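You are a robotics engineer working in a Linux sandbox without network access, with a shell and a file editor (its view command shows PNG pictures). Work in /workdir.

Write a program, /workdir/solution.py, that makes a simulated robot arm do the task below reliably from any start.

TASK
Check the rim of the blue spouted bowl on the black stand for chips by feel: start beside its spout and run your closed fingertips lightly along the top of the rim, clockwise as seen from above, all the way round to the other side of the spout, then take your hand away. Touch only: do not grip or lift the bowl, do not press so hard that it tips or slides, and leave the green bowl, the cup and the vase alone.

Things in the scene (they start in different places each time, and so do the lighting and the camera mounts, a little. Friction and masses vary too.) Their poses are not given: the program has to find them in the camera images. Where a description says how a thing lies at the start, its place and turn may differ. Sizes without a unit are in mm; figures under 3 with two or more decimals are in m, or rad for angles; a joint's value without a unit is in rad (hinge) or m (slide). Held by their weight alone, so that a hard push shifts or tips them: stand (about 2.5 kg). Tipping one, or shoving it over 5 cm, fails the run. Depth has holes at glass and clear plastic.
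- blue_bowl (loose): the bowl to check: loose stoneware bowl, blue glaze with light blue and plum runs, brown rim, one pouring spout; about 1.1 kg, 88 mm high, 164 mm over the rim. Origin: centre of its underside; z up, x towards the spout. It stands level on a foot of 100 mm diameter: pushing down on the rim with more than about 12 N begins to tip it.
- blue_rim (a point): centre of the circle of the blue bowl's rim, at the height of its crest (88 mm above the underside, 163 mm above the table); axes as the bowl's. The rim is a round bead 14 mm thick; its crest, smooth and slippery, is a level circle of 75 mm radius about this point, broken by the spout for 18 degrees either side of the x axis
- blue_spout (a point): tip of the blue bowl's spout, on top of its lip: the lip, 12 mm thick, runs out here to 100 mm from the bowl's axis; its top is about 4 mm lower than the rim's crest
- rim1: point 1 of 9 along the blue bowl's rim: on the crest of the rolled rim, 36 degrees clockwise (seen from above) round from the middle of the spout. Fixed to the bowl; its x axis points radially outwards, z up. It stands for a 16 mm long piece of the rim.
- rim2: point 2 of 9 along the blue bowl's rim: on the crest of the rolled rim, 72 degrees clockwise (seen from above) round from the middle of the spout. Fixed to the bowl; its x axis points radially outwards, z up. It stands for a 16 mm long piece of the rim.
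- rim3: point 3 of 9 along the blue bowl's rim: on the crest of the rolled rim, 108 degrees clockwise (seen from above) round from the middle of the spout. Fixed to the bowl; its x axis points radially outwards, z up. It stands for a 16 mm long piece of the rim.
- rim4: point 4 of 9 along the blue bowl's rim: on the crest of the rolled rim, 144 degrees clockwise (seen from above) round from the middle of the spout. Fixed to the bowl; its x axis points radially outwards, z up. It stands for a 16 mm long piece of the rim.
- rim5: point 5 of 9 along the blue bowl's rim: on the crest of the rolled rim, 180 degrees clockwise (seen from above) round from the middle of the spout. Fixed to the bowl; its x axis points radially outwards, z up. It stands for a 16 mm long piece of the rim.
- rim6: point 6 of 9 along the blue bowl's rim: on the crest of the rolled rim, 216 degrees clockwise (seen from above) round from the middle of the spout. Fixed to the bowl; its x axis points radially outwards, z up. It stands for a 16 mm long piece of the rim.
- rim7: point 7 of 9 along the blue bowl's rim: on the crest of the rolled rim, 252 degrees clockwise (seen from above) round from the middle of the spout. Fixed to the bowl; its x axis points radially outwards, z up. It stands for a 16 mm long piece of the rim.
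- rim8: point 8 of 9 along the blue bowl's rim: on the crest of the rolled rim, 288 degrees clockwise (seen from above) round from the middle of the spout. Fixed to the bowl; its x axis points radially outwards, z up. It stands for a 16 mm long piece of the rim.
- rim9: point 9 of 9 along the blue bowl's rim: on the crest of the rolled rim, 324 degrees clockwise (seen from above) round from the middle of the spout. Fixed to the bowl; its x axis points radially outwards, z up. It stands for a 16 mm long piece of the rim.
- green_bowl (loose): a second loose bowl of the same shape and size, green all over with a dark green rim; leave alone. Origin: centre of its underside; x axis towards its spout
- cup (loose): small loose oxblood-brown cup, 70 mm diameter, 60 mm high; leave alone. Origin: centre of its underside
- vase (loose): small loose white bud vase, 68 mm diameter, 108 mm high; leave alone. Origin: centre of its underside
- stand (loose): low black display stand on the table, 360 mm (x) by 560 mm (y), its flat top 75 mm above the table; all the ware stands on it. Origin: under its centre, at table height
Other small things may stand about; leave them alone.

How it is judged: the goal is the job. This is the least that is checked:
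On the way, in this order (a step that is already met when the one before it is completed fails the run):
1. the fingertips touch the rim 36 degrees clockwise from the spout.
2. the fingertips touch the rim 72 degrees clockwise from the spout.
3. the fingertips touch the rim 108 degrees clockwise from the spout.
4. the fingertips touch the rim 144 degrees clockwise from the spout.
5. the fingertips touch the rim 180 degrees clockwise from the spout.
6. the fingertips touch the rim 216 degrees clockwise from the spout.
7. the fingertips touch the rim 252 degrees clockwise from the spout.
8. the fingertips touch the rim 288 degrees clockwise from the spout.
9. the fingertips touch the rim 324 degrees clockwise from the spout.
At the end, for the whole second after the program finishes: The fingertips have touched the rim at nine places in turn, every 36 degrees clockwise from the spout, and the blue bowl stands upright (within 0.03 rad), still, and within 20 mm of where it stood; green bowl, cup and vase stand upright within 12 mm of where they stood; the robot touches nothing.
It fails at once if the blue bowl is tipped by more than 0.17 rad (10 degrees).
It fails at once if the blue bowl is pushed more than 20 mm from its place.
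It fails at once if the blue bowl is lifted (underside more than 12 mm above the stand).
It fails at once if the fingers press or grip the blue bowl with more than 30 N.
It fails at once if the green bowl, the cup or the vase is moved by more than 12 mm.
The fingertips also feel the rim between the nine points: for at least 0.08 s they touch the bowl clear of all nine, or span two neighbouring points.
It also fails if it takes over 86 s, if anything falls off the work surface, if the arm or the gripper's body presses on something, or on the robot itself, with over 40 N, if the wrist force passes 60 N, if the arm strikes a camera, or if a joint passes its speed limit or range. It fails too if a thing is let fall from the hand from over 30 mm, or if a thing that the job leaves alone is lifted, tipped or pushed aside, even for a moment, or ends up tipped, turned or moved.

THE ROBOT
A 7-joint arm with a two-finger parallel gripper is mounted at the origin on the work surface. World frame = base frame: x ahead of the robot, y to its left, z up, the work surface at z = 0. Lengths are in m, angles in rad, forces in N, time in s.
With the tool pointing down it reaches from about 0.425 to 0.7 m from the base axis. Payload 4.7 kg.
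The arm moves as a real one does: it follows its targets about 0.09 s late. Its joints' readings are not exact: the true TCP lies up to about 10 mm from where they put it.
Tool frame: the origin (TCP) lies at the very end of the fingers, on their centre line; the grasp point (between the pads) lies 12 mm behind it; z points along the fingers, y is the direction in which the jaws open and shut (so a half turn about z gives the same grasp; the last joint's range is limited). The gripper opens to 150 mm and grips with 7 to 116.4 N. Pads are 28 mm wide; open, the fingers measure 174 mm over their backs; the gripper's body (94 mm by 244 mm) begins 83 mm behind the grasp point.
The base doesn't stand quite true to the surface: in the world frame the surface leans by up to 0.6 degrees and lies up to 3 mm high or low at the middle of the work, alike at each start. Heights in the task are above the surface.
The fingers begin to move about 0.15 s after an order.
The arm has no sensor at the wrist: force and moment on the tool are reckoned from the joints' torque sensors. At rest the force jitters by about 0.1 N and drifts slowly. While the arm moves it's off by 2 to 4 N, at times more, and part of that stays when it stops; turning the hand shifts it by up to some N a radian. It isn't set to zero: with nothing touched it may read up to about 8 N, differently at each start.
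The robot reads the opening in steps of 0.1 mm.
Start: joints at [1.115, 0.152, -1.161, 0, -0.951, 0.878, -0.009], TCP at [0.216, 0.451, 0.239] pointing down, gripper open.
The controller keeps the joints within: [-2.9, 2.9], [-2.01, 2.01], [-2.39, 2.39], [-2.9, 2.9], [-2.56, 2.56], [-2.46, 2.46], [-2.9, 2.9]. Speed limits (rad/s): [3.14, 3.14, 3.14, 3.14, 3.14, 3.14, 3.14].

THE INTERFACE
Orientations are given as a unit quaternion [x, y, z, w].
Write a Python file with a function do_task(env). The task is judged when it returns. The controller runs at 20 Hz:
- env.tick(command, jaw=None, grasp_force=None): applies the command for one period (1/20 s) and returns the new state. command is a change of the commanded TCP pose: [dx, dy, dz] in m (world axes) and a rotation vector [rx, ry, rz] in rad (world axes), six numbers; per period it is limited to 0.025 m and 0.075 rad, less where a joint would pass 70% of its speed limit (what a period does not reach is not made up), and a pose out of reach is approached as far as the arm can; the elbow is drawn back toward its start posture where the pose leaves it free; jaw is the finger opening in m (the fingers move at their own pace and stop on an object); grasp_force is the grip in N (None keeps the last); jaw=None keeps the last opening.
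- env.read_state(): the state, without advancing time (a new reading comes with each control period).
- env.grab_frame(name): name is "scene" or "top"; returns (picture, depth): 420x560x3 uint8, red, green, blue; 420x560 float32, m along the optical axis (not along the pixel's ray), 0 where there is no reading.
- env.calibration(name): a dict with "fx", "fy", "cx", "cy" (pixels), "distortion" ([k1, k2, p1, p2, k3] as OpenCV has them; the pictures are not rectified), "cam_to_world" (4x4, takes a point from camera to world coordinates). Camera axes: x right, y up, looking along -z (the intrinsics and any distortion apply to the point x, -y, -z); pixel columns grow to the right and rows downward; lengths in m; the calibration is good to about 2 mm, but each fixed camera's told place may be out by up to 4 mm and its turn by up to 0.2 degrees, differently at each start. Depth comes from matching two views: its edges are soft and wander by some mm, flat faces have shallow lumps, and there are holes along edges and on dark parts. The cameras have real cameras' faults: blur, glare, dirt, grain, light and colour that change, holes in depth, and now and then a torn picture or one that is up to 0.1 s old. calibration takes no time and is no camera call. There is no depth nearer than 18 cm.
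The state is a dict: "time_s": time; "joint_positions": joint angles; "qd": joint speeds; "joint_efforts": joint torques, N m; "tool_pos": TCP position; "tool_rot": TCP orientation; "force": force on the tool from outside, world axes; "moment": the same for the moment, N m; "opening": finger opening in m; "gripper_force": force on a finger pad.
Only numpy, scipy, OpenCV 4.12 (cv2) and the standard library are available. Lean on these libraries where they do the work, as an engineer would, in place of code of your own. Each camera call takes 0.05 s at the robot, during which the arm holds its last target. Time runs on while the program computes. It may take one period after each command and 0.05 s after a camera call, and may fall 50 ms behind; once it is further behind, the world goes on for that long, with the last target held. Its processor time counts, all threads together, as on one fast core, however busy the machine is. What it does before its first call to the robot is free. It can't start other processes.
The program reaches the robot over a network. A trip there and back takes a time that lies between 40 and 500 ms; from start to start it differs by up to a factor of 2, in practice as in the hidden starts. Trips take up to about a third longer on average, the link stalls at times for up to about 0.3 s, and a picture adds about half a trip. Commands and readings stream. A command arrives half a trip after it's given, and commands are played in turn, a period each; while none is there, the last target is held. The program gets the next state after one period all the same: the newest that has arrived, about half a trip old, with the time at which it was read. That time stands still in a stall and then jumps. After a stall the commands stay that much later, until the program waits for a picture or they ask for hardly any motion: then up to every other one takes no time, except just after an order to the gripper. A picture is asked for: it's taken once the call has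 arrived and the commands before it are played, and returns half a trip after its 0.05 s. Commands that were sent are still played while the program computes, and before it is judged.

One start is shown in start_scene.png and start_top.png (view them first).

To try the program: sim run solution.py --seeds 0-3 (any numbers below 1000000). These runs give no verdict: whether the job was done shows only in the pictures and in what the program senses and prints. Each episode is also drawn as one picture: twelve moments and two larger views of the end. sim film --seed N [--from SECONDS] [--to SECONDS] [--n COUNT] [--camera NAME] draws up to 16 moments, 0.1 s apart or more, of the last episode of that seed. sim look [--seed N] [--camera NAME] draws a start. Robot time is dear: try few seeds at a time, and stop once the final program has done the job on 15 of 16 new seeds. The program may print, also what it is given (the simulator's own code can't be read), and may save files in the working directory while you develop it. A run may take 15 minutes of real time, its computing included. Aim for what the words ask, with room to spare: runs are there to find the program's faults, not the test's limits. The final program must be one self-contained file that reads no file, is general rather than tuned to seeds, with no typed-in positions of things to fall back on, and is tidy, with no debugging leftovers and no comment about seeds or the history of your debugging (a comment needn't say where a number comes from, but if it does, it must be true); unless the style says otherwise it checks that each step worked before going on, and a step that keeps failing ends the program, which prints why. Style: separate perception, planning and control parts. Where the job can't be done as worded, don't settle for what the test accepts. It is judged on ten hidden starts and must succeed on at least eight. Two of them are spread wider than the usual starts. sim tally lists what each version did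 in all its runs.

View /workdir/start_scene.png

View /workdir/start_top.png

```bash
cd /workdir; ls -la; sim --help; sim run --help; sim look --help; sim film --help; nproc; python3 -c "import cv2, scipy, matplotlib; print(cv2.__version__)"
```

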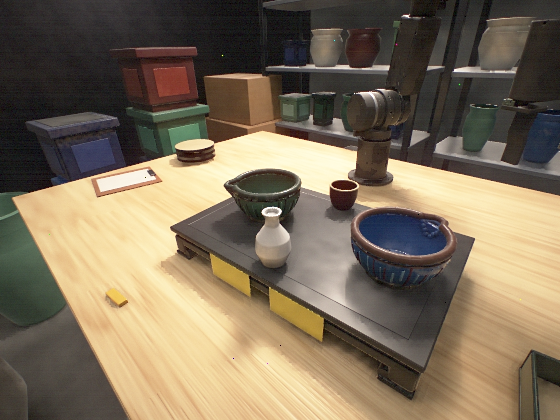

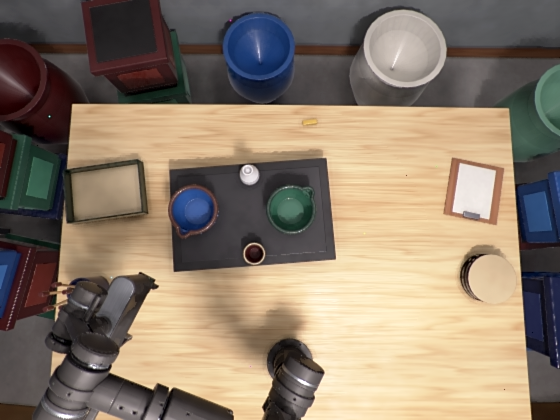

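```text
total 652
drwxr-xr-x  3 agent agent   4096 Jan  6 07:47 .
drwxr-xr-x 23 root  root    4096 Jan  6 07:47 ..
drwxr-xr-x  2 agent agent   4096 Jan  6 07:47 pics
-rw-r--r--  1 agent agent 383314 Jan  1  1970 start_scene.png
-rw-r--r--  1 agent agent 266498 Jan  1  1970 start_top.png
usage: sim [-h] {run,look,film,tally} ...

positional arguments:
  {run,look,film,tally}

options:
  -h, --help            show this help message and exit
usage: sim run [-h] [--seeds SEEDS] [--film] program

positional arguments:
  program

options:
  -h, --help     show this help message and exit
  --seeds SEEDS
  --film
usage: sim look [-h] [--seed SEED] [--camera CAMERA]

options:
  -h, --help       show this help message and exit
  --seed SEED
  --camera CAMERA
usage: sim film [-h] [--seed SEED] [--from START] [--to STOP] [--n N]
                [--camera CAMERA]

options:
  -h, --help       show this help message and exit
  --seed SEED
  --from START
  --to STOP
  --n N
  --camera CAMERA
4
Traceback (most recent call last):
  File "<string>", line 1, in <module>
    import cv2, scipy, matplotlib; print(cv2.__version__)
    ^^^^^^^^^^^^^^^^^^^^^^^^^^^^^
ModuleNotFoundError: No module named 'matplotlib'
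```

```bash
cd /workdir; mkdir -p data; cat > grab.py <<'E'
import numpy as np, pickle, time, os
def do_task(env):
    s=env.read_state(); print(s)
    out={'state':s}
    for n in ('top','scene'):
        out[n+'_cal']=env.calibration(n)
        out[n]=[]
        for i in range(4):
            out[n].append(env.grab_frame(n)); print(env.read_state()['time_s'])
    print(out['top_cal'],out['scene_cal'])
    k=len(os.listdir('/workdir/data'))
    pickle.dump(out,open('/workdir/data/g%d_%d.pkl'%(k,os.getpid()),'wb'))
E
time sim run grab.py --seeds 0-5; ls data pics
```

```text
seed 0: ran (3.33 s)
  peaks (forces smoothed over 0.04 s; joint_speed as a share of its limit): {'wrist_N': 0.16, 'joint_speed': 0.0}
  printed:
    {'time_s': 0.0, 'joint_positions': array([ 1.109292  ,  0.1583533 , -1.16093108,  0.00444353, -0.95603394,
            0.87357855, -0.00933218]), 'qd': array([-0.00242118, -0.0010258 ,  0.00022281, -0.00074179, -0.00108386,
            0.0025122 ,  0.00029384]), 'joint_efforts': array([  0.50769515, -29.71973968,  34.94920334,  -0.66421132,
             2.10289885,   0.61300546,   0.12696749]), 'tool_pos': array([0.2164616 , 0.45003433, 0.23458897]), 'tool_rot': array([-5.31073719e-01,  8.47315022e-01, -7.60328734e-05, -4.23718455e-03]), 'force': array([ 1.51089743,  1.17680696, -1.86097613]), 'moment': array([ 0.26300621, -0.19714541,  0.08786207]), 'gripper_force': 0.0, 'opening': 0.14993}
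    0.1833
    0.4417
    0.6917
    0.95
    1.2
    1.4583
    1.7083
    1.9667
    {'fx': 342.4925, 'fy': 342.09875, 'cx': 279.115, 'cy': 208.65125, 'distortion': array([-0.05472,  0.0615 ,  0.0004 ,  0.00075, -0.02051]), 'cam_to_world': array([[-0.00592905,  0.98965216, -0.14336472,  0.3741951 ],
           [-0.99993356, -0.00445021,  0.01063369,  0.05091062],
           [ 0.00988565,  0.14341824,  0.98961279,  1.24651624],
           [ 0.        ,  0.        ,  0.        ,  1.        ]])} {'fx': 290.65555555555557, 'fy': 290.65555555555557, 'cx': 279.5, 'cy': 209.5, 'distortion': array([ 0.001 , -0.0002,  0.    ,  0.    ,  0.    ]), 'cam_to_world': array([[-0.68607621, -0.35425799,  0.63545316,  0.95176784],
           [ 0.72752806, -0.33222821,  0.60027272,  0.45491103],
           [-0.00153594,  0.87414283,  0.4856665 ,  0.43268706],
           [ 0.        ,  0.        ,  0.        ,  1.        ]])}
seed 1: ran (3.05 s)
  peaks (forces smoothed over 0.04 s; joint_speed as a share of its limit): {'wrist_N': 0.16, 'joint_speed': 0.0}
  printed:
    {'time_s': 0.0, 'joint_positions': array([ 1.10929437,  0.15835547, -1.16093438,  0.00444118, -0.95603327,
            0.87358481, -0.00933686]), 'qd': array([-0.00232179, -0.00077337,  0.00151962, -0.00015377, -0.00099854,
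            0.00199626,  0.00048858]), 'joint_efforts': array([  0.44321675, -28.48939543,  35.18298805,  -0.65303666,
             3.20509245,  -0.2663433 ,   0.14644195]), 'tool_pos': array([0.21646008, 0.45003157, 0.2345865 ]), 'tool_rot': array([-5.31076444e-01,  8.47313293e-01, -7.98930969e-05, -4.24130682e-03]), 'force': array([-0.30191894, -2.35331012, -0.51310296]), 'moment': array([-0.01860003, -0.03391065,  0.11803179]), 'gripper_force': 0.0, 'opening': 0.14993}
    0.1583
    0.3833
    0.6
    0.8167
    1.0417
    1.2583
    1.475
    1.6917
    {'fx': 342.4925, 'fy': 342.09875, 'cx': 279.115, 'cy': 208.65125, 'distortion': array([-0.05472,  0.0615 ,  0.0004 ,  0.00075, -0.02051]), 'cam_to_world': array([[-0.02005479,  0.98816799, -0.15205867,  0.35906565],
           [-0.99978444, -0.0190038 ,  0.00836201,  0.06090604],
           [ 0.00537338,  0.15219359,  0.9883361 ,  1.2690208 ],
           [ 0.        ,  0.        ,  0.        ,  1.        ]])} {'fx': 290.65555555555557, 'fy': 290.65555555555557, 'cx': 279.5, 'cy': 209.5, 'distortion': array([ 0.001 , -0.0002,  0.    ,  0.    ,  0.    ]), 'cam_to_world': array([[-0.65214086, -0.34867782,  0.67315383,  0.95385226],
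           [ 0.75809538, -0.29769203,  0.58023344,  0.43262658],
           [-0.001922  ,  0.88870874,  0.45846818,  0.39641095],
           [ 0.        ,  0.        ,  0.        ,  1.        ]])}
seed 2: ran (2.72 s)
  peaks (forces smoothed over 0.04 s; joint_speed as a share of its limit): {'wrist_N': 0.16, 'joint_speed': 0.0}
  printed:
    {'time_s': 0.0, 'joint_positions': array([ 1.10929756,  0.15835555, -1.16093286,  0.00444331, -0.95603584,
            0.87358671, -0.00933528]), 'qd': array([-0.00131776, -0.00050217,  0.00119308, -0.00123732, -0.00108245,
            0.00164944,  0.00027847]), 'joint_efforts': array([ 9.44222958e-02, -2.97282590e+01,  3.54876725e+01, -7.72640331e-01,
            2.81992895e+00,  3.90439701e-02, -9.36431714e-03]), 'tool_pos': array([0.21645723, 0.45003153, 0.23458691]), 'tool_rot': array([-5.31077355e-01,  8.47312712e-01, -7.98163903e-05, -4.24313963e-03]), 'force': array([-0.12840713,  0.11569322, -1.92475482]), 'moment': array([-0.08187628, -0.12297979, -0.00601258]), 'gripper_force': 0.0, 'opening': 0.14993}
    0.1333
    0.3167
    0.4917
    0.6667
    0.8417
    1.0167
    1.2
    1.375
    {'fx': 342.4925, 'fy': 342.09875, 'cx': 279.115, 'cy': 208.65125, 'distortion': array([-0.05472,  0.0615 ,  0.0004 ,  0.00075, -0.02051]), 'cam_to_world': array([[ 0.01467195,  0.98906741, -0.1467324 ,  0.36872876],
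           [-0.99926613,  0.01969694,  0.03285174,  0.07884164],
           [ 0.03538276,  0.14614272,  0.98863055,  1.27199605],
           [ 0.        ,  0.        ,  0.        ,  1.        ]])} {'fx': 290.65555555555557, 'fy': 290.65555555555557, 'cx': 279.5, 'cy': 209.5, 'distortion': array([ 0.001 , -0.0002,  0.    ,  0.    ,  0.    ]), 'cam_to_world': array([[-0.68668183, -0.35700755,  0.63325641,  0.97176956],
           [ 0.72624077, -0.29820684,  0.61939246,  0.45936021],
           [-0.03228639,  0.88522217,  0.46404666,  0.42048963],
           [ 0.        ,  0.        ,  0.        ,  1.        ]])}
seed 3: ran (2.84 s)
  peaks (forces smoothed over 0.04 s; joint_speed as a share of its limit): {'wrist_N': 0.16, 'joint_speed': 0.0}
  printed:
    {'time_s': 0.0, 'joint_positions': array([ 1.10929526,  0.15835513, -1.16093522,  0.00444304, -0.95603008,
            0.87358357, -0.00933453]), 'qd': array([-0.00167256, -0.00036802,  0.0006516 , -0.00107906, -0.00141175,
            0.00106675,  0.00018983]), 'joint_efforts': array([  0.44388109, -28.12525319,  33.74354735,  -0.78146482,
             2.25463397,   0.22713727,   0.04973006]), 'tool_pos': array([0.21645963, 0.45003353, 0.23458655]), 'tool_rot': array([-5.31076034e-01,  8.47313556e-01, -7.80992332e-05, -4.24010086e-03]), 'force': array([0.92984881, 0.81205266, 1.68025772]), 'moment': array([-0.00919149, -0.01929198,  0.0027027 ]), 'gripper_force': 0.0, 'opening': 0.14993}
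    0.15
    0.3417
    0.5333
    0.725
    0.925
    1.1167
    1.3083
    1.5
    {'fx': 342.4925, 'fy': 342.09875, 'cx': 279.115, 'cy': 208.65125, 'distortion': array([-0.05472,  0.0615 ,  0.0004 ,  0.00075, -0.02051]), 'cam_to_world': array([[ 2.32341838e-02,  9.92807740e-01, -1.17443447e-01,
             3.81985068e-01],
           [-9.99729817e-01,  2.29931307e-02, -3.40715593e-03,
             6.19301269e-02],
           [-6.82258260e-04,  1.17490878e-01,  9.93073727e-01,
             1.27351853e+00],
           [ 0.00000000e+00,  0.00000000e+00,  0.00000000e+00,
             1.00000000e+00]])} {'fx': 290.65555555555557, 'fy': 290.65555555555557, 'cx': 279.5, 'cy': 209.5, 'distortion': array([ 0.001 , -0.0002,  0.    ,  0.    ,  0.    ]), 'cam_to_world': array([[-0.6749124 , -0.35913941,  0.64460231,  0.97033751],
           [ 0.73773499, -0.31005844,  0.59967562,  0.44347716],
           [-0.01550276,  0.88027419,  0.474212  ,  0.42173875],
           [ 0.        ,  0.        ,  0.        ,  1.        ]])}
seed 4: ran (2.99 s)
  peaks (forces smoothed over 0.04 s; joint_speed as a share of its limit): {'wrist_N': 0.16, 'joint_speed': 0.0}
  printed:
    {'time_s': 0.0, 'joint_positions': array([ 1.10929493,  0.15835557, -1.16093353,  0.00444494, -0.95603277,
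            0.8735834 , -0.00933967]), 'qd': array([-0.001938  , -0.00104613,  0.00047369, -0.00058149, -0.00115106,
            0.00134416,  0.00018807]), 'joint_efforts': array([ -1.23904239, -28.91979882,  35.53794473,  -1.82011632,
             3.56447619,  -0.61671925,   0.1732875 ]), 'tool_pos': array([0.21645879, 0.45003336, 0.23458685]), 'tool_rot': array([-5.31078275e-01,  8.47312146e-01, -7.76397753e-05, -4.24112643e-03]), 'force': array([-3.23935392, -1.01304518, -0.55328453]), 'moment': array([-0.17109938,  0.4792264 ,  0.20173845]), 'gripper_force': 0.0, 'opening': 0.14993}
    0.1583
    0.375
    0.5833
    0.7917
    1.0083
    1.2167
    1.4333
    1.6417
    {'fx': 342.4925, 'fy': 342.09875, 'cx': 279.115, 'cy': 208.65125, 'distortion': array([-0.05472,  0.0615 ,  0.0004 ,  0.00075, -0.02051]), 'cam_to_world': array([[ 0.01327871,  0.98793072, -0.15432621,  0.35969304],
           [-0.99989516,  0.01222797, -0.00775583,  0.04812751],
           [-0.00577513,  0.15441301,  0.98798951,  1.27338733],
           [ 0.        ,  0.        ,  0.        ,  1.        ]])} {'fx': 290.65555555555557, 'fy': 290.65555555555557, 'cx': 279.5, 'cy': 209.5, 'distortion': array([ 0.001 , -0.0002,  0.    ,  0.    ,  0.    ]), 'cam_to_world': array([[-0.65654489, -0.34853279,  0.66893475,  0.96813192],
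           [ 0.75410562, -0.28385121,  0.59224422,  0.46914909],
           [-0.01653859,  0.89328237,  0.4491916 ,  0.4194551 ],
           [ 0.        ,  0.        ,  0.        ,  1.        ]])}
seed 5: ran (3.12 s)
  peaks (forces smoothed over 0.04 s; joint_speed as a share of its limit): {'wrist_N': 0.16, 'joint_speed': 0.0}
  printed:
    {'time_s': 0.0, 'joint_positions': array([ 1.10929544,  0.15835306, -1.16093414,  0.00443943, -0.95603232,
            0.87358043, -0.00934039]), 'qd': array([-0.00207486, -0.00134681,  0.00099243, -0.00075239, -0.00111214,
            0.00062305, -0.00020602]), 'joint_efforts': array([  0.45389583, -29.18244529,  35.44271044,  -0.8975046 ,
             3.34895076,  -0.55598631,  -0.16268881]), 'tool_pos': array([0.21646122, 0.45003334, 0.23458788]), 'tool_rot': array([-5.31078213e-01,  8.47312203e-01, -7.85213910e-05, -4.23746482e-03]), 'force': array([-0.44918061, -1.12274424, -0.47931679]), 'moment': array([-0.36238142,  0.23669633, -0.20361729]), 'gripper_force': 0.0, 'opening': 0.14993}
    0.1667
    0.3917
    0.625
    0.85
    1.075
    1.3
    1.525
    1.7583
    {'fx': 342.4925, 'fy': 342.09875, 'cx': 279.115, 'cy': 208.65125, 'distortion': array([-0.05472,  0.0615 ,  0.0004 ,  0.00075, -0.02051]), 'cam_to_world': array([[-0.01486816,  0.99025639, -0.13846019,  0.36801776],
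           [-0.99958418, -0.01129884,  0.02652916,  0.0733335 ],
           [ 0.02470623,  0.13879706,  0.99001262,  1.26030923],
           [ 0.        ,  0.        ,  0.        ,  1.        ]])} {'fx': 290.65555555555557, 'fy': 290.65555555555557, 'cx': 279.5, 'cy': 209.5, 'distortion': array([ 0.001 , -0.0002,  0.    ,  0.    ,  0.    ]), 'cam_to_world': array([[-0.6985183 , -0.32261952,  0.63874003,  0.95720194],
           [ 0.71547875, -0.33076506,  0.61537357,  0.44133771],
           [ 0.01274136,  0.88685462,  0.46187286,  0.41952256],
           [ 0.        ,  0.        ,  0.        ,  1.        ]])}
6 run
data:
g0_890.pkl
g1_888.pkl
g2_885.pkl
g3_886.pkl
g4_2469.pkl
g5_2472.pkl

pics:

real	0m22.468s
user	0m0.036s
sys	0m0.004s
```

```bash
cd /workdir; cat > vis.py <<'E'
import pickle,glob,numpy as np,cv2
def cloud(depth,cal):
    h,w=depth.shape
    K=np.array([[cal['fx'],0,cal['cx']],[0,cal['fy'],cal['cy']],[0,0,1]])
    uv=np.stack(np.meshgrid(np.arange(w),np.arange(h)),-1).reshape(-1,1,2).astype(float)
    n=cv2.undistortPoints(uv,K,np.array(cal['distortion'])).reshape(h,w,2)
    p=np.dstack([n[...,0]*depth,-n[...,1]*depth,-depth])
    T=np.array(cal['cam_to_world'])
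    return p@T[:3,:3].T+T[:3,3]
if __name__=='__main__':
  for n,box,sc in(('top',(130,120,370,300),2.5),('scene',(130,130,530,380),1.5)):
    rows=[]
    for f in sorted(glob.glob('data/g*.pkl')):
        d=pickle.load(open(f,'rb'))
        im,de=d[n][0]
        P=cloud(de,d[n+'_cal'])
        z=cv2.applyColorMap(np.clip(P[...,2]/0.2*255,0,255).astype(np.uint8),cv2.COLORMAP_TURBO); z[de==0]=0
        x0,y0,x1,y1=box
        rows.append(cv2.resize(np.hstack([im[y0:y1,x0:x1,::-1],z[y0:y1,x0:x1]]),None,fx=sc,fy=sc,interpolation=cv2.INTER_NEAREST))
    cv2.imwrite(f'pics/{n}a.png',np.vstack(rows[:3]));cv2.imwrite(f'pics/{n}b.png',np.vstack(rows[3:6]))
E
python3 vis.py
```

View /workdir/pics/topa.png

View /workdir/pics/scenea.png

View /workdir/pics/sceneb.png

View /workdir/pics/topb.png

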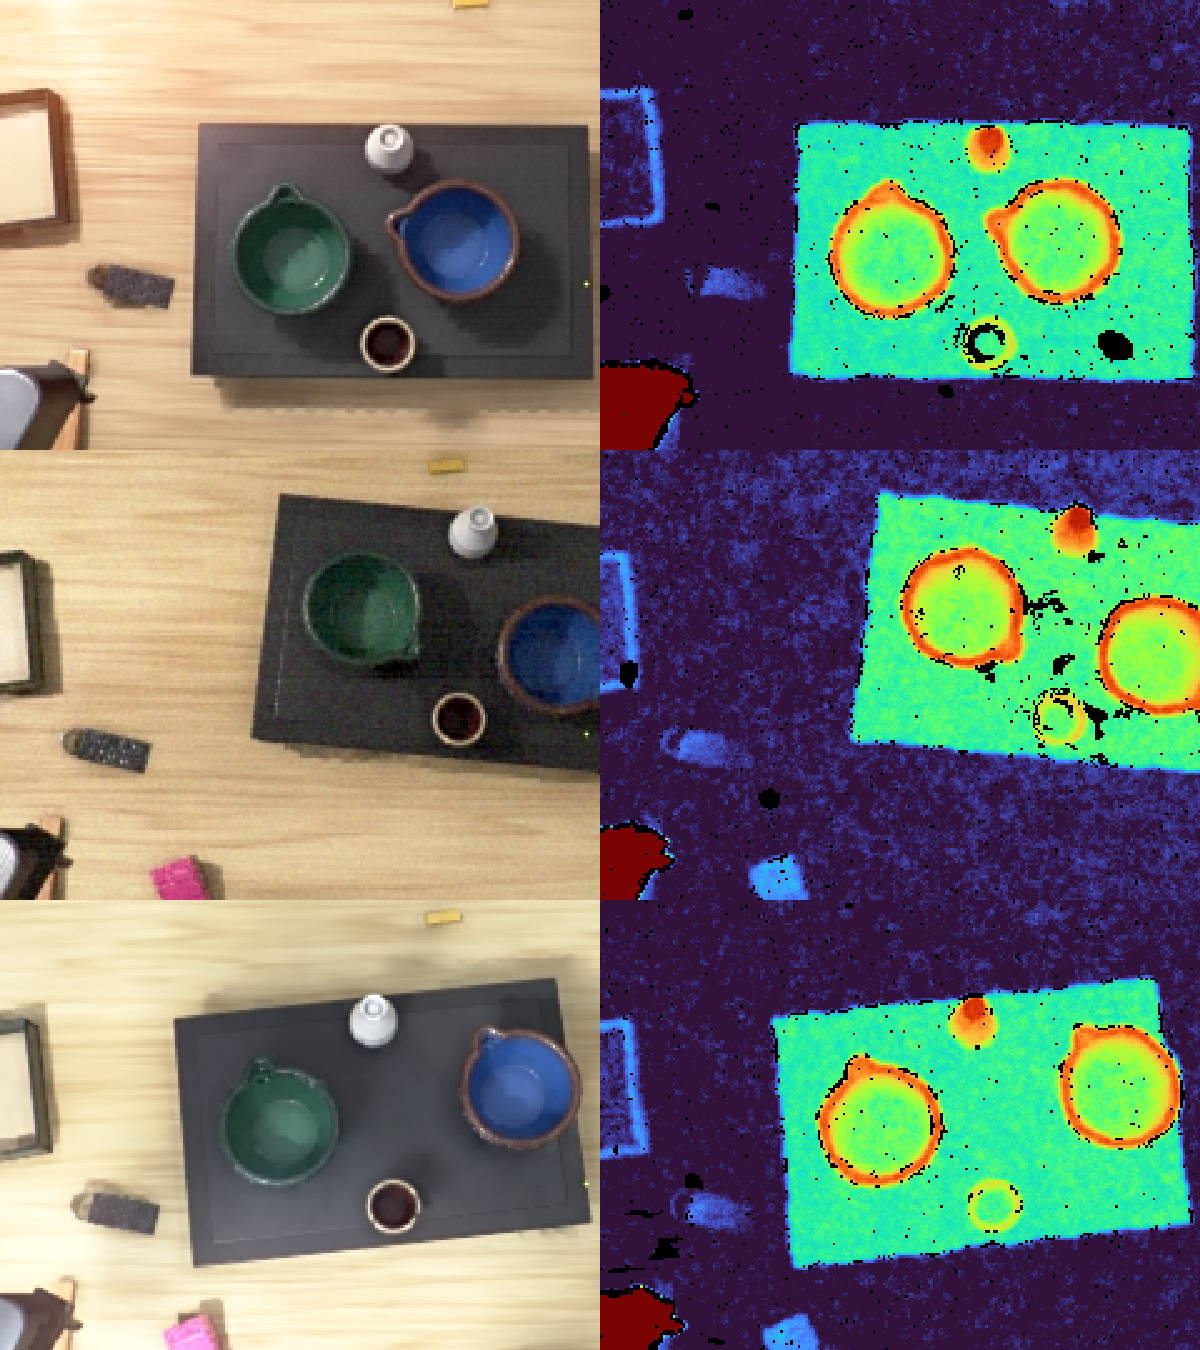

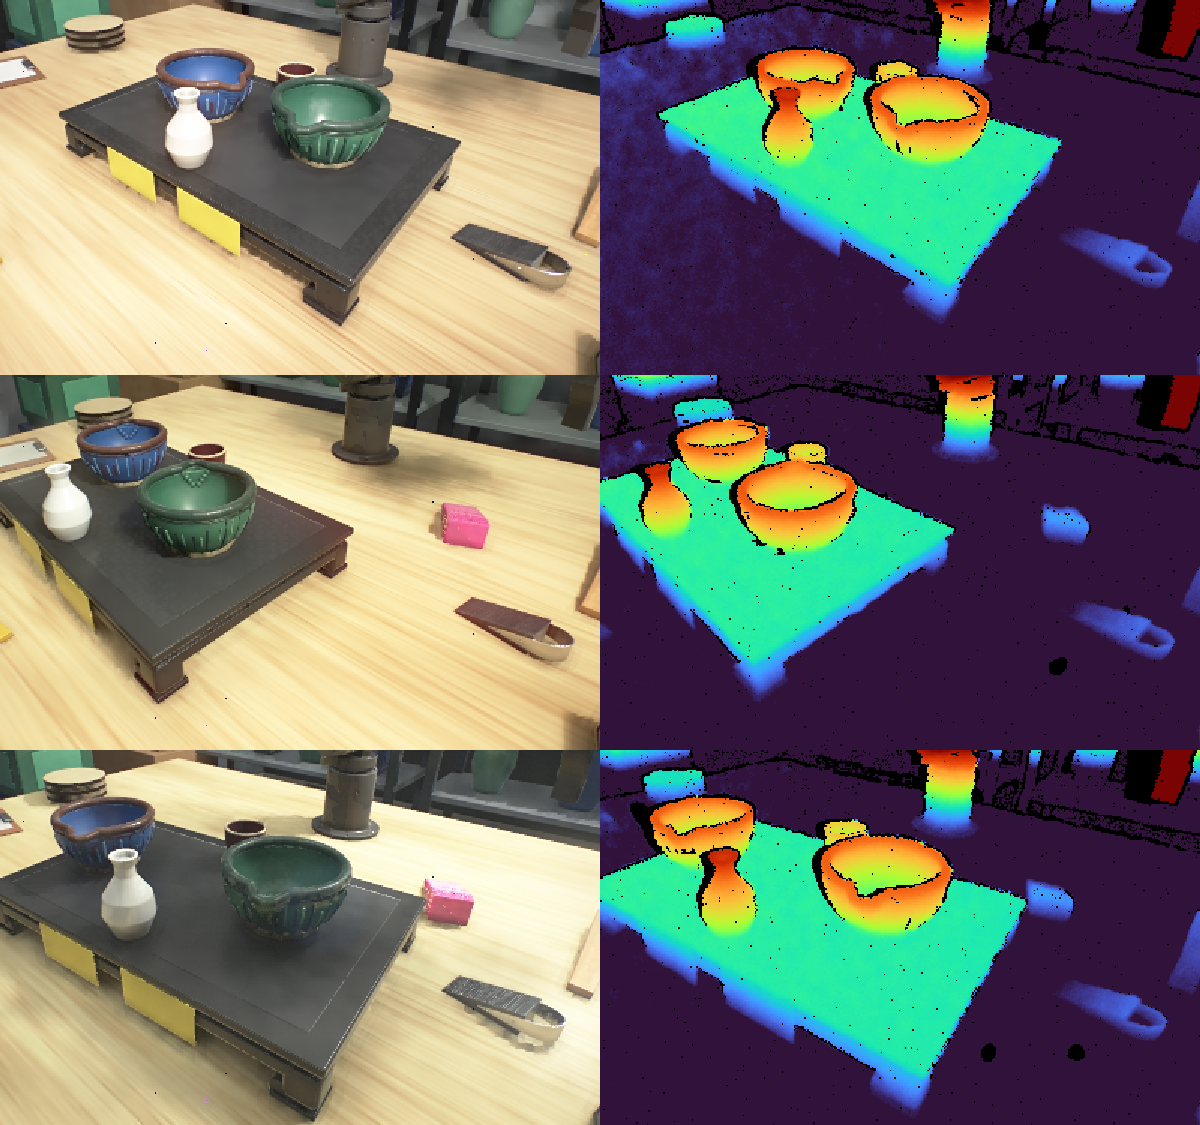

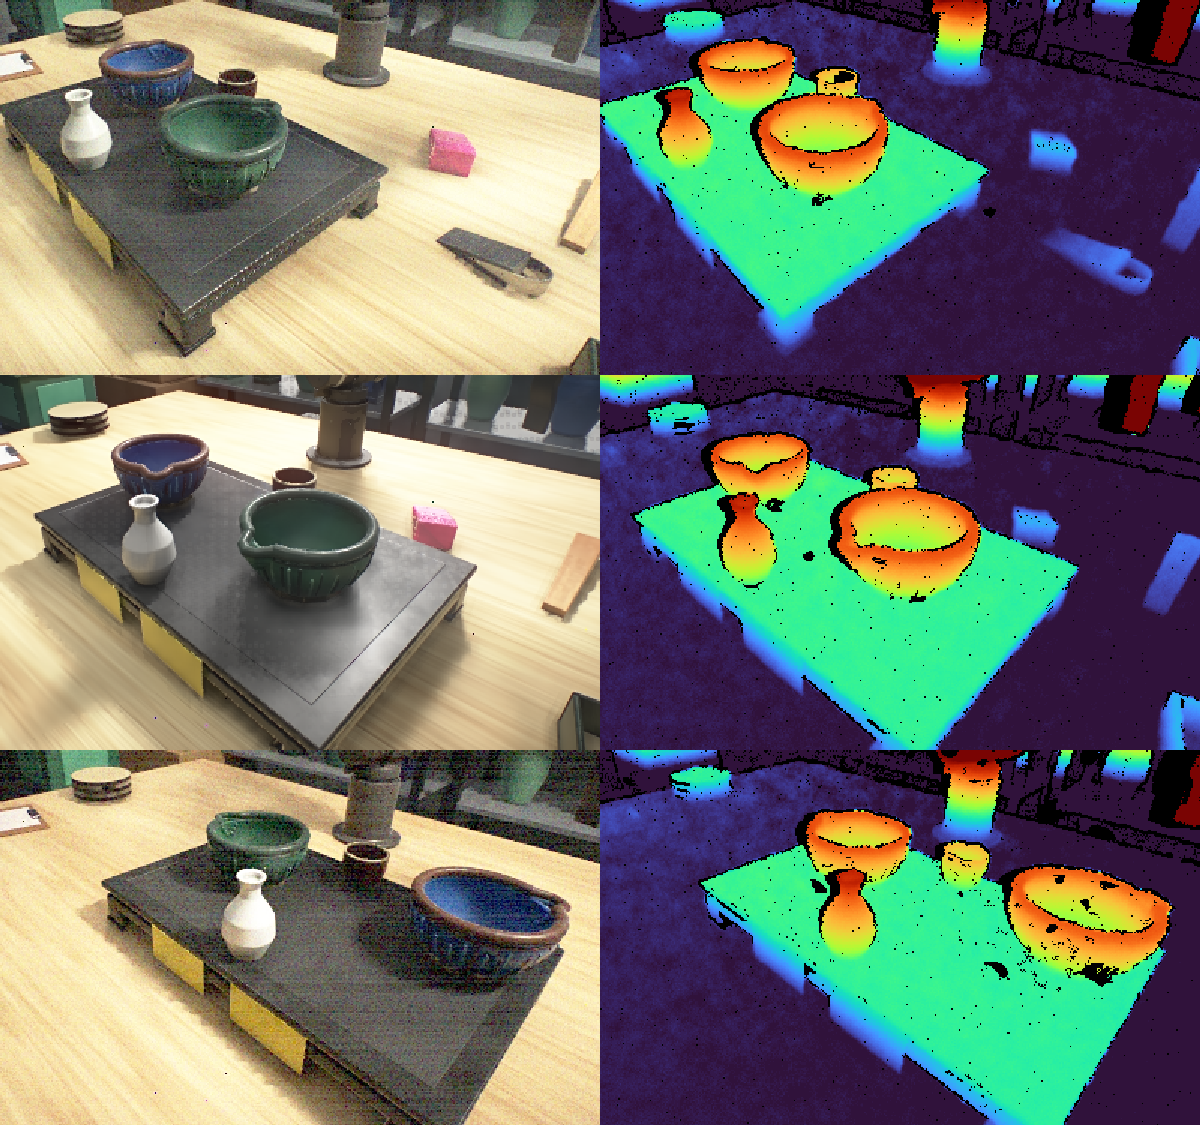

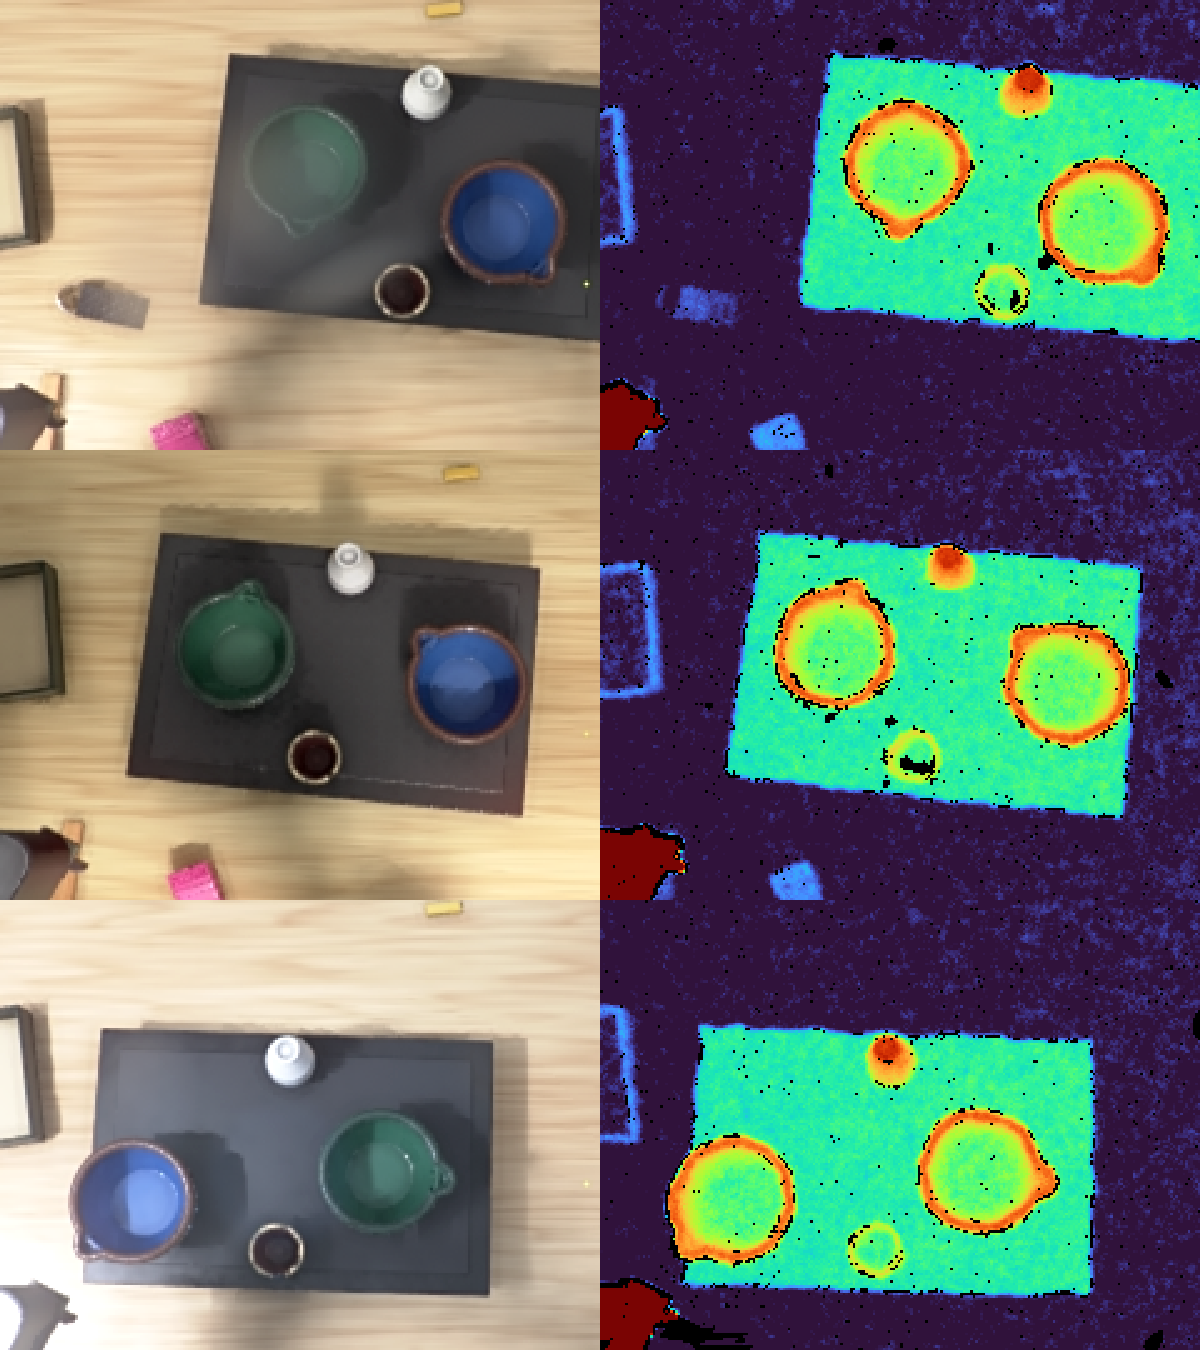

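```bash
cd /workdir; cat > perc.py <<'E'
import numpy as np, cv2
from scipy.optimize import least_squares
RIM_R=0.075; RIM_Z=0.163; BEAD=0.007
class Camera:
    def __init__(s,cal):
        s.K=np.array([[cal['fx'],0,cal['cx']],[0,cal['fy'],cal['cy']],[0,0,1]])
        s.D=np.array(cal['distortion'],float); s.T=np.array(cal['cam_to_world'],float)
        uv=np.stack(np.meshgrid(np.arange(560.),np.arange(420.)),-1).reshape(-1,1,2)
        n=cv2.undistortPoints(uv,s.K,s.D).reshape(420,560,2)
        s.rays=np.dstack([n[...,0],-n[...,1],-np.ones((420,560))])@s.T[:3,:3].T
        s.o=s.T[:3,3]
    def cloud(s,d): return s.o+s.rays*d[...,None]
    def project(s,P):
        p=(np.asarray(P).reshape(-1,3)-s.o)@s.T[:3,:3]*[1,-1,-1]
        return cv2.projectPoints(p,np.zeros(3),np.zeros(3),s.K,s.D)[0].reshape(-1,2)
def fuse(frames):
    im=np.median([f[0] for f in frames],0)
    d=np.sort([f[1] for f in frames],0); n=(d>0).sum(0); N=len(frames)
    lo=np.clip(N-n+(n-1)//2,0,N-1); hi=np.clip(N-n+n//2,0,N-1)
    return im,(np.take_along_axis(d,lo[None],0)[0]+np.take_along_axis(d,hi[None],0)[0])/2
def find(cam,im,d):
    P=cam.cloud(d); ok=(d>0)&(np.hypot(P[...,0],P[...,1])<0.95)&(P[...,0]>0.1)
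    P=P[ok]; C=im[ok]
    hi=P[(P[:,2]>RIM_Z-0.025)&(P[:,2]<RIM_Z+0.015)]
    cell=0.004; org=np.array([0.1,-0.95]); shape=(215,476)
    g=np.zeros(shape,np.float32); ij=((hi[:,:2]-org)/cell).astype(int); g[ij[:,0],ij[:,1]]=1
    r=np.hypot(*np.mgrid[-22:23,-22:23])*cell
    ring=abs(r-RIM_R)<0.006; inner=r<0.055
    sc=cv2.filter2D(g,-1,(ring/ring.sum()-inner/inner.sum()).astype(np.float32))
    out=[]
    for k in range(3):
        i=np.unravel_index(sc.argmax(),shape); c=org+(np.array(i)+.5)*cell; s=sc[i]
        cv2.circle(sc,(int(i[1]),int(i[0])),30,-1,-1)
        col=np.median(C[np.hypot(*(P[:,:2]-c).T)<0.055],0)
        out.append((s,c,col))
    best=max([o for o in out if o[0]>0.4],key=lambda o:(o[2][2]-o[2][1])/o[2].sum())
    c=best[1]
    for it in range(3):
        q=hi[:,:2]-c; r=np.hypot(*q.T); a=np.arctan2(q[:,1],q[:,0])
        m=(r>0.088)&(r<0.108)
        aa=np.radians(np.arange(0,360,2.)); w=np.exp((np.cos(a[m][None]-aa[:,None])-1)/0.15**2)@(r[m]-0.086)
        sp=aa[w.argmax()]
        m=(abs(r-RIM_R)<0.018)&(np.cos(a-sp)<np.cos(0.45))
        f=least_squares(lambda x:np.hypot(*(hi[m,:2]-x[:2]).T)-x[2],[*c,RIM_R],loss='soft_l1',f_scale=0.004); c=f.x[:2]
    return c,sp,f.x[2],np.percentile(hi[m,2],80),out,w.max()
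if __name__=='__main__':
    import pickle,glob
    for f in sorted(glob.glob('data/g*.pkl')):
        D=pickle.load(open(f,'rb')); cam=Camera(D['top_cal'])
        for fr in (D['top'],D['top'][:1],D['top'][1:2]):
            c,sp,R,z,out,w=find(cam,*fuse(fr)); print(f,c.round(4),np.hypot(*c).round(3),np.degrees(sp).round(),R.round(4),z.round(4),w.round(2),[(round(float(o[0]),2),o[2].round().tolist()) for o in out])
E
python3 perc.py
```

```text
data/g0_890.pkl [ 0.4936 -0.0468] 0.496 74.0 0.0742 0.158 0.16 [(0.87, [46.0, 68.0, 114.0]), (0.83, [54.0, 79.0, 68.0]), (0.24, [80.0, 76.0, 78.0])]
data/g0_890.pkl [ 0.4937 -0.0463] 0.496 74.0 0.0733 0.1589 0.12 [(0.8, [54.0, 79.0, 68.0]), (0.8, [46.0, 68.0, 114.0]), (0.23, [90.0, 79.0, 81.0])]
data/g0_890.pkl [ 0.4933 -0.0467] 0.496 74.0 0.074 0.159 0.14 [(0.82, [46.0, 67.0, 114.0]), (0.81, [54.0, 79.0, 67.0]), (0.23, [90.0, 79.0, 82.0])]
data/g1_888.pkl [ 0.5619 -0.2032] 0.598 230.0 0.0739 0.1648 0.12 [(0.79, [37.0, 60.0, 47.0]), (0.78, [26.0, 42.0, 75.0]), (0.3, [35.0, 34.0, 33.0])]
data/g1_888.pkl [ 0.5624 -0.203 ] 0.598 230.0 0.074 0.1655 0.11 [(0.78, [41.0, 62.0, 49.0]), (0.75, [27.0, 44.0, 76.0]), (0.29, [38.0, 37.0, 37.0])]
data/g1_888.pkl [ 0.5617 -0.2032] 0.597 230.0 0.0739 0.1654 0.12 [(0.76, [27.0, 43.0, 75.0]), (0.75, [37.0, 63.0, 48.0]), (0.29, [35.0, 34.0, 34.0])]
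data/g2_885.pkl [ 0.5743 -0.1436] 0.592 32.0 0.0742 0.1584 0.1 [(0.86, [64.0, 93.0, 86.0]), (0.76, [58.0, 85.0, 143.0]), (0.23, [70.0, 72.0, 77.0])]
data/g2_885.pkl [ 0.5743 -0.143 ] 0.592 32.0 0.0747 0.1589 0.1 [(0.79, [63.0, 93.0, 86.0]), (0.74, [58.0, 83.0, 141.0]), (0.22, [70.0, 72.0, 77.0])]
data/g2_885.pkl [ 0.5738 -0.1434] 0.591 32.0 0.0738 0.1605 0.14 [(0.83, [64.0, 93.0, 86.0]), (0.75, [58.0, 83.0, 141.0]), (0.21, [71.0, 72.0, 77.0])]
data/g3_886.pkl [ 0.5332 -0.1274] 0.548 218.0 0.0742 0.1596 0.14 [(0.83, [45.0, 66.0, 111.0]), (0.8, [88.0, 100.0, 95.0]), (0.3, [52.0, 52.0, 53.0])]
data/g3_886.pkl [ 0.5328 -0.1269] 0.548 218.0 0.0743 0.1601 0.13 [(0.82, [45.0, 66.0, 111.0]), (0.77, [88.0, 100.0, 96.0]), (0.31, [52.0, 52.0, 53.0])]
data/g3_886.pkl [ 0.5338 -0.1277] 0.549 218.0 0.0742 0.1605 0.16 [(0.79, [45.0, 66.0, 111.0]), (0.73, [88.0, 100.0, 96.0]), (0.29, [52.0, 52.0, 54.0])]
data/g4_2469.pkl [ 0.523  -0.0655] 0.527 42.0 0.0736 0.1589 0.07 [(0.79, [48.0, 74.0, 126.0]), (0.78, [44.0, 70.0, 56.0]), (0.21, [64.0, 62.0, 62.0])]
data/g4_2469.pkl [ 0.5229 -0.0657] 0.527 44.0 0.0737 0.1598 0.07 [(0.79, [47.0, 74.0, 125.0]), (0.74, [45.0, 71.0, 57.0]), (0.19, [67.0, 65.0, 66.0])]
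data/g4_2469.pkl [ 0.5227 -0.0653] 0.527 42.0 0.0729 0.16 0.07 [(0.75, [49.0, 76.0, 127.0]), (0.74, [46.0, 73.0, 59.0]), (0.18, [65.0, 63.0, 63.0])]
data/g5_2472.pkl [0.427  0.3565] 0.556 132.0 0.0738 0.1555 0.1 [(0.84, [115.0, 148.0, 222.0]), (0.83, [59.0, 98.0, 92.0]), (0.21, [85.0, 88.0, 100.0])]
data/g5_2472.pkl [0.4271 0.3563] 0.556 136.0 0.0735 0.1567 0.09 [(0.77, [59.0, 94.0, 89.0]), (0.76, [115.0, 147.0, 222.0]), (0.21, [93.0, 100.0, 114.0])]
data/g5_2472.pkl [0.4267 0.3558] 0.556 132.0 0.0738 0.1563 0.1 [(0.77, [59.0, 98.0, 92.0]), (0.76, [115.0, 148.0, 222.0]), (0.18, [94.0, 101.0, 115.0])]
```

```bash
cd /workdir; (sed '/^if __name__/,$d' perc.py; cat <<'E'
import pickle,os
from scipy.spatial.transform import Rotation as Rot
def do_task(env):
    cals={n:env.calibration(n) for n in('top','scene')}
    cam=Camera(cals['top'])
    out={'cals':cals,'log':[],'pics':{}}
    fr=[env.grab_frame('top') for _ in range(3)]
    out['pics']['top0']=fr; out['pics']['scene0']=[env.grab_frame('scene') for _ in range(3)]
    c,sp,*_=find(cam,*fuse(fr)); out['c']=c; out['sp']=sp; print(c,sp)
    s=env.read_state(); S={'p':s['tool_pos'].copy(),'R':Rot.from_quat(s['tool_rot']),'s':s}
    def tick(p,tag,R=None,jaw=None):
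        rv=np.zeros(3) if R is None else (R*S['R'].inv()).as_rotvec()
        S['s']=env.tick([*(p-S['p']),*rv],jaw=jaw); S['p']=np.array(p)
        if R is not None:S['R']=R
        out['log'].append((tag,S['p'].copy(),S['s'])); return S['s']
    def move(p,T,tag,R=None):
        p0=S['p'].copy();R0=S['R'];n=int(T*20)
        for i in range(1,n+1):
            u=i/n;u=u*u*(3-2*u)
            tick(p0+(np.array(p)-p0)*u,tag,None if R is None else Rot.from_rotvec((R*R0.inv()).as_rotvec()*u)*R0)
    def hold(T,tag):
        for i in range(int(T*20)):tick(S['p'],tag)
    def snap(k):
        out['pics']['top'+k]=[env.grab_frame('top') for _ in range(1)]; out['pics']['scene'+k]=[env.grab_frame('scene') for _ in range(3)]; out['pics']['state'+k]=env.read_state()
    tick(S['p'],'close',jaw=0.0)
    az=np.arctan2(c[1],c[0])
    R=Rot.from_euler('z',az)*Rot.from_quat([0,1,0,0])
    move([*S['p'][:2],0.27],0.7,'up')
    move([*c,0.27],3,'go',R); move([*c,0.20],1,'down'); hold(1,'h'); snap('1')
    pt=lambda a,z:np.array([*(c+RIM_R*np.array([np.cos(sp-a),np.sin(sp-a)])),z])
    a0=np.radians(26);a1=np.radians(334)
    for rep in range(2):
        move(pt(a0,0.185),1,'tostart'); hold(1,'h')
        if rep==0: snap('2')
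        for a in np.linspace(a0,a1,300): tick(pt(a,0.185),'circ%d'%rep)
        hold(1,'h')
    move(pt(a0,0.185),1,'tostart'); hold(1,'h')
    F=[]
    for i in range(300):
        s=tick(S['p']-[0,0,0.00012],'probe');F.append(s['force'][2])
        if i>30 and F[-1]-np.median(F[20:30])>4:break
    hold(2,'press'); snap('3')
    for i in range(40): tick(S['p']+[0,0,0.0001],'rel')
    hold(1,'h')
    move(S['p']+[0,0,0.08],1,'away')
    pickle.dump(out,open('/workdir/data/e1_%d.pkl'%round(c[1]*1000),'wb'))
E
) > exp1.py; time sim run exp1.py --seeds 0-1; ls data pics
```

```text
seed 0: ran (63.83 s)
  peaks (forces smoothed over 0.04 s; joint_speed as a share of its limit): {'wrist_N': 7.16, 'joint_speed': 0.26}
  printed:
    [ 0.53312062 -0.1275087 ] 3.8048177693476384
seed 1: ran (62.47 s)
  peaks (forces smoothed over 0.04 s; joint_speed as a share of its limit): {'wrist_N': 6.34, 'joint_speed': 0.26}
  printed:
    [ 0.57428225 -0.14349722] 0.5585053606381855
seed 0 drawn, picture: /workdir/pics/film_8_0.png
seed 1 drawn, picture: /workdir/pics/film_8_1.png
2 run
data:
e1_-128.pkl
e1_-143.pkl
g0_890.pkl
g1_888.pkl
g2_885.pkl
g3_886.pkl
g4_2469.pkl
g5_2472.pkl

pics:
film_8_0.png
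film_8_1.png
scenea.png
sceneb.png
topa.png
topb.png

real	1m1.157s
user	0m0.024s
sys	0m0.012s
```

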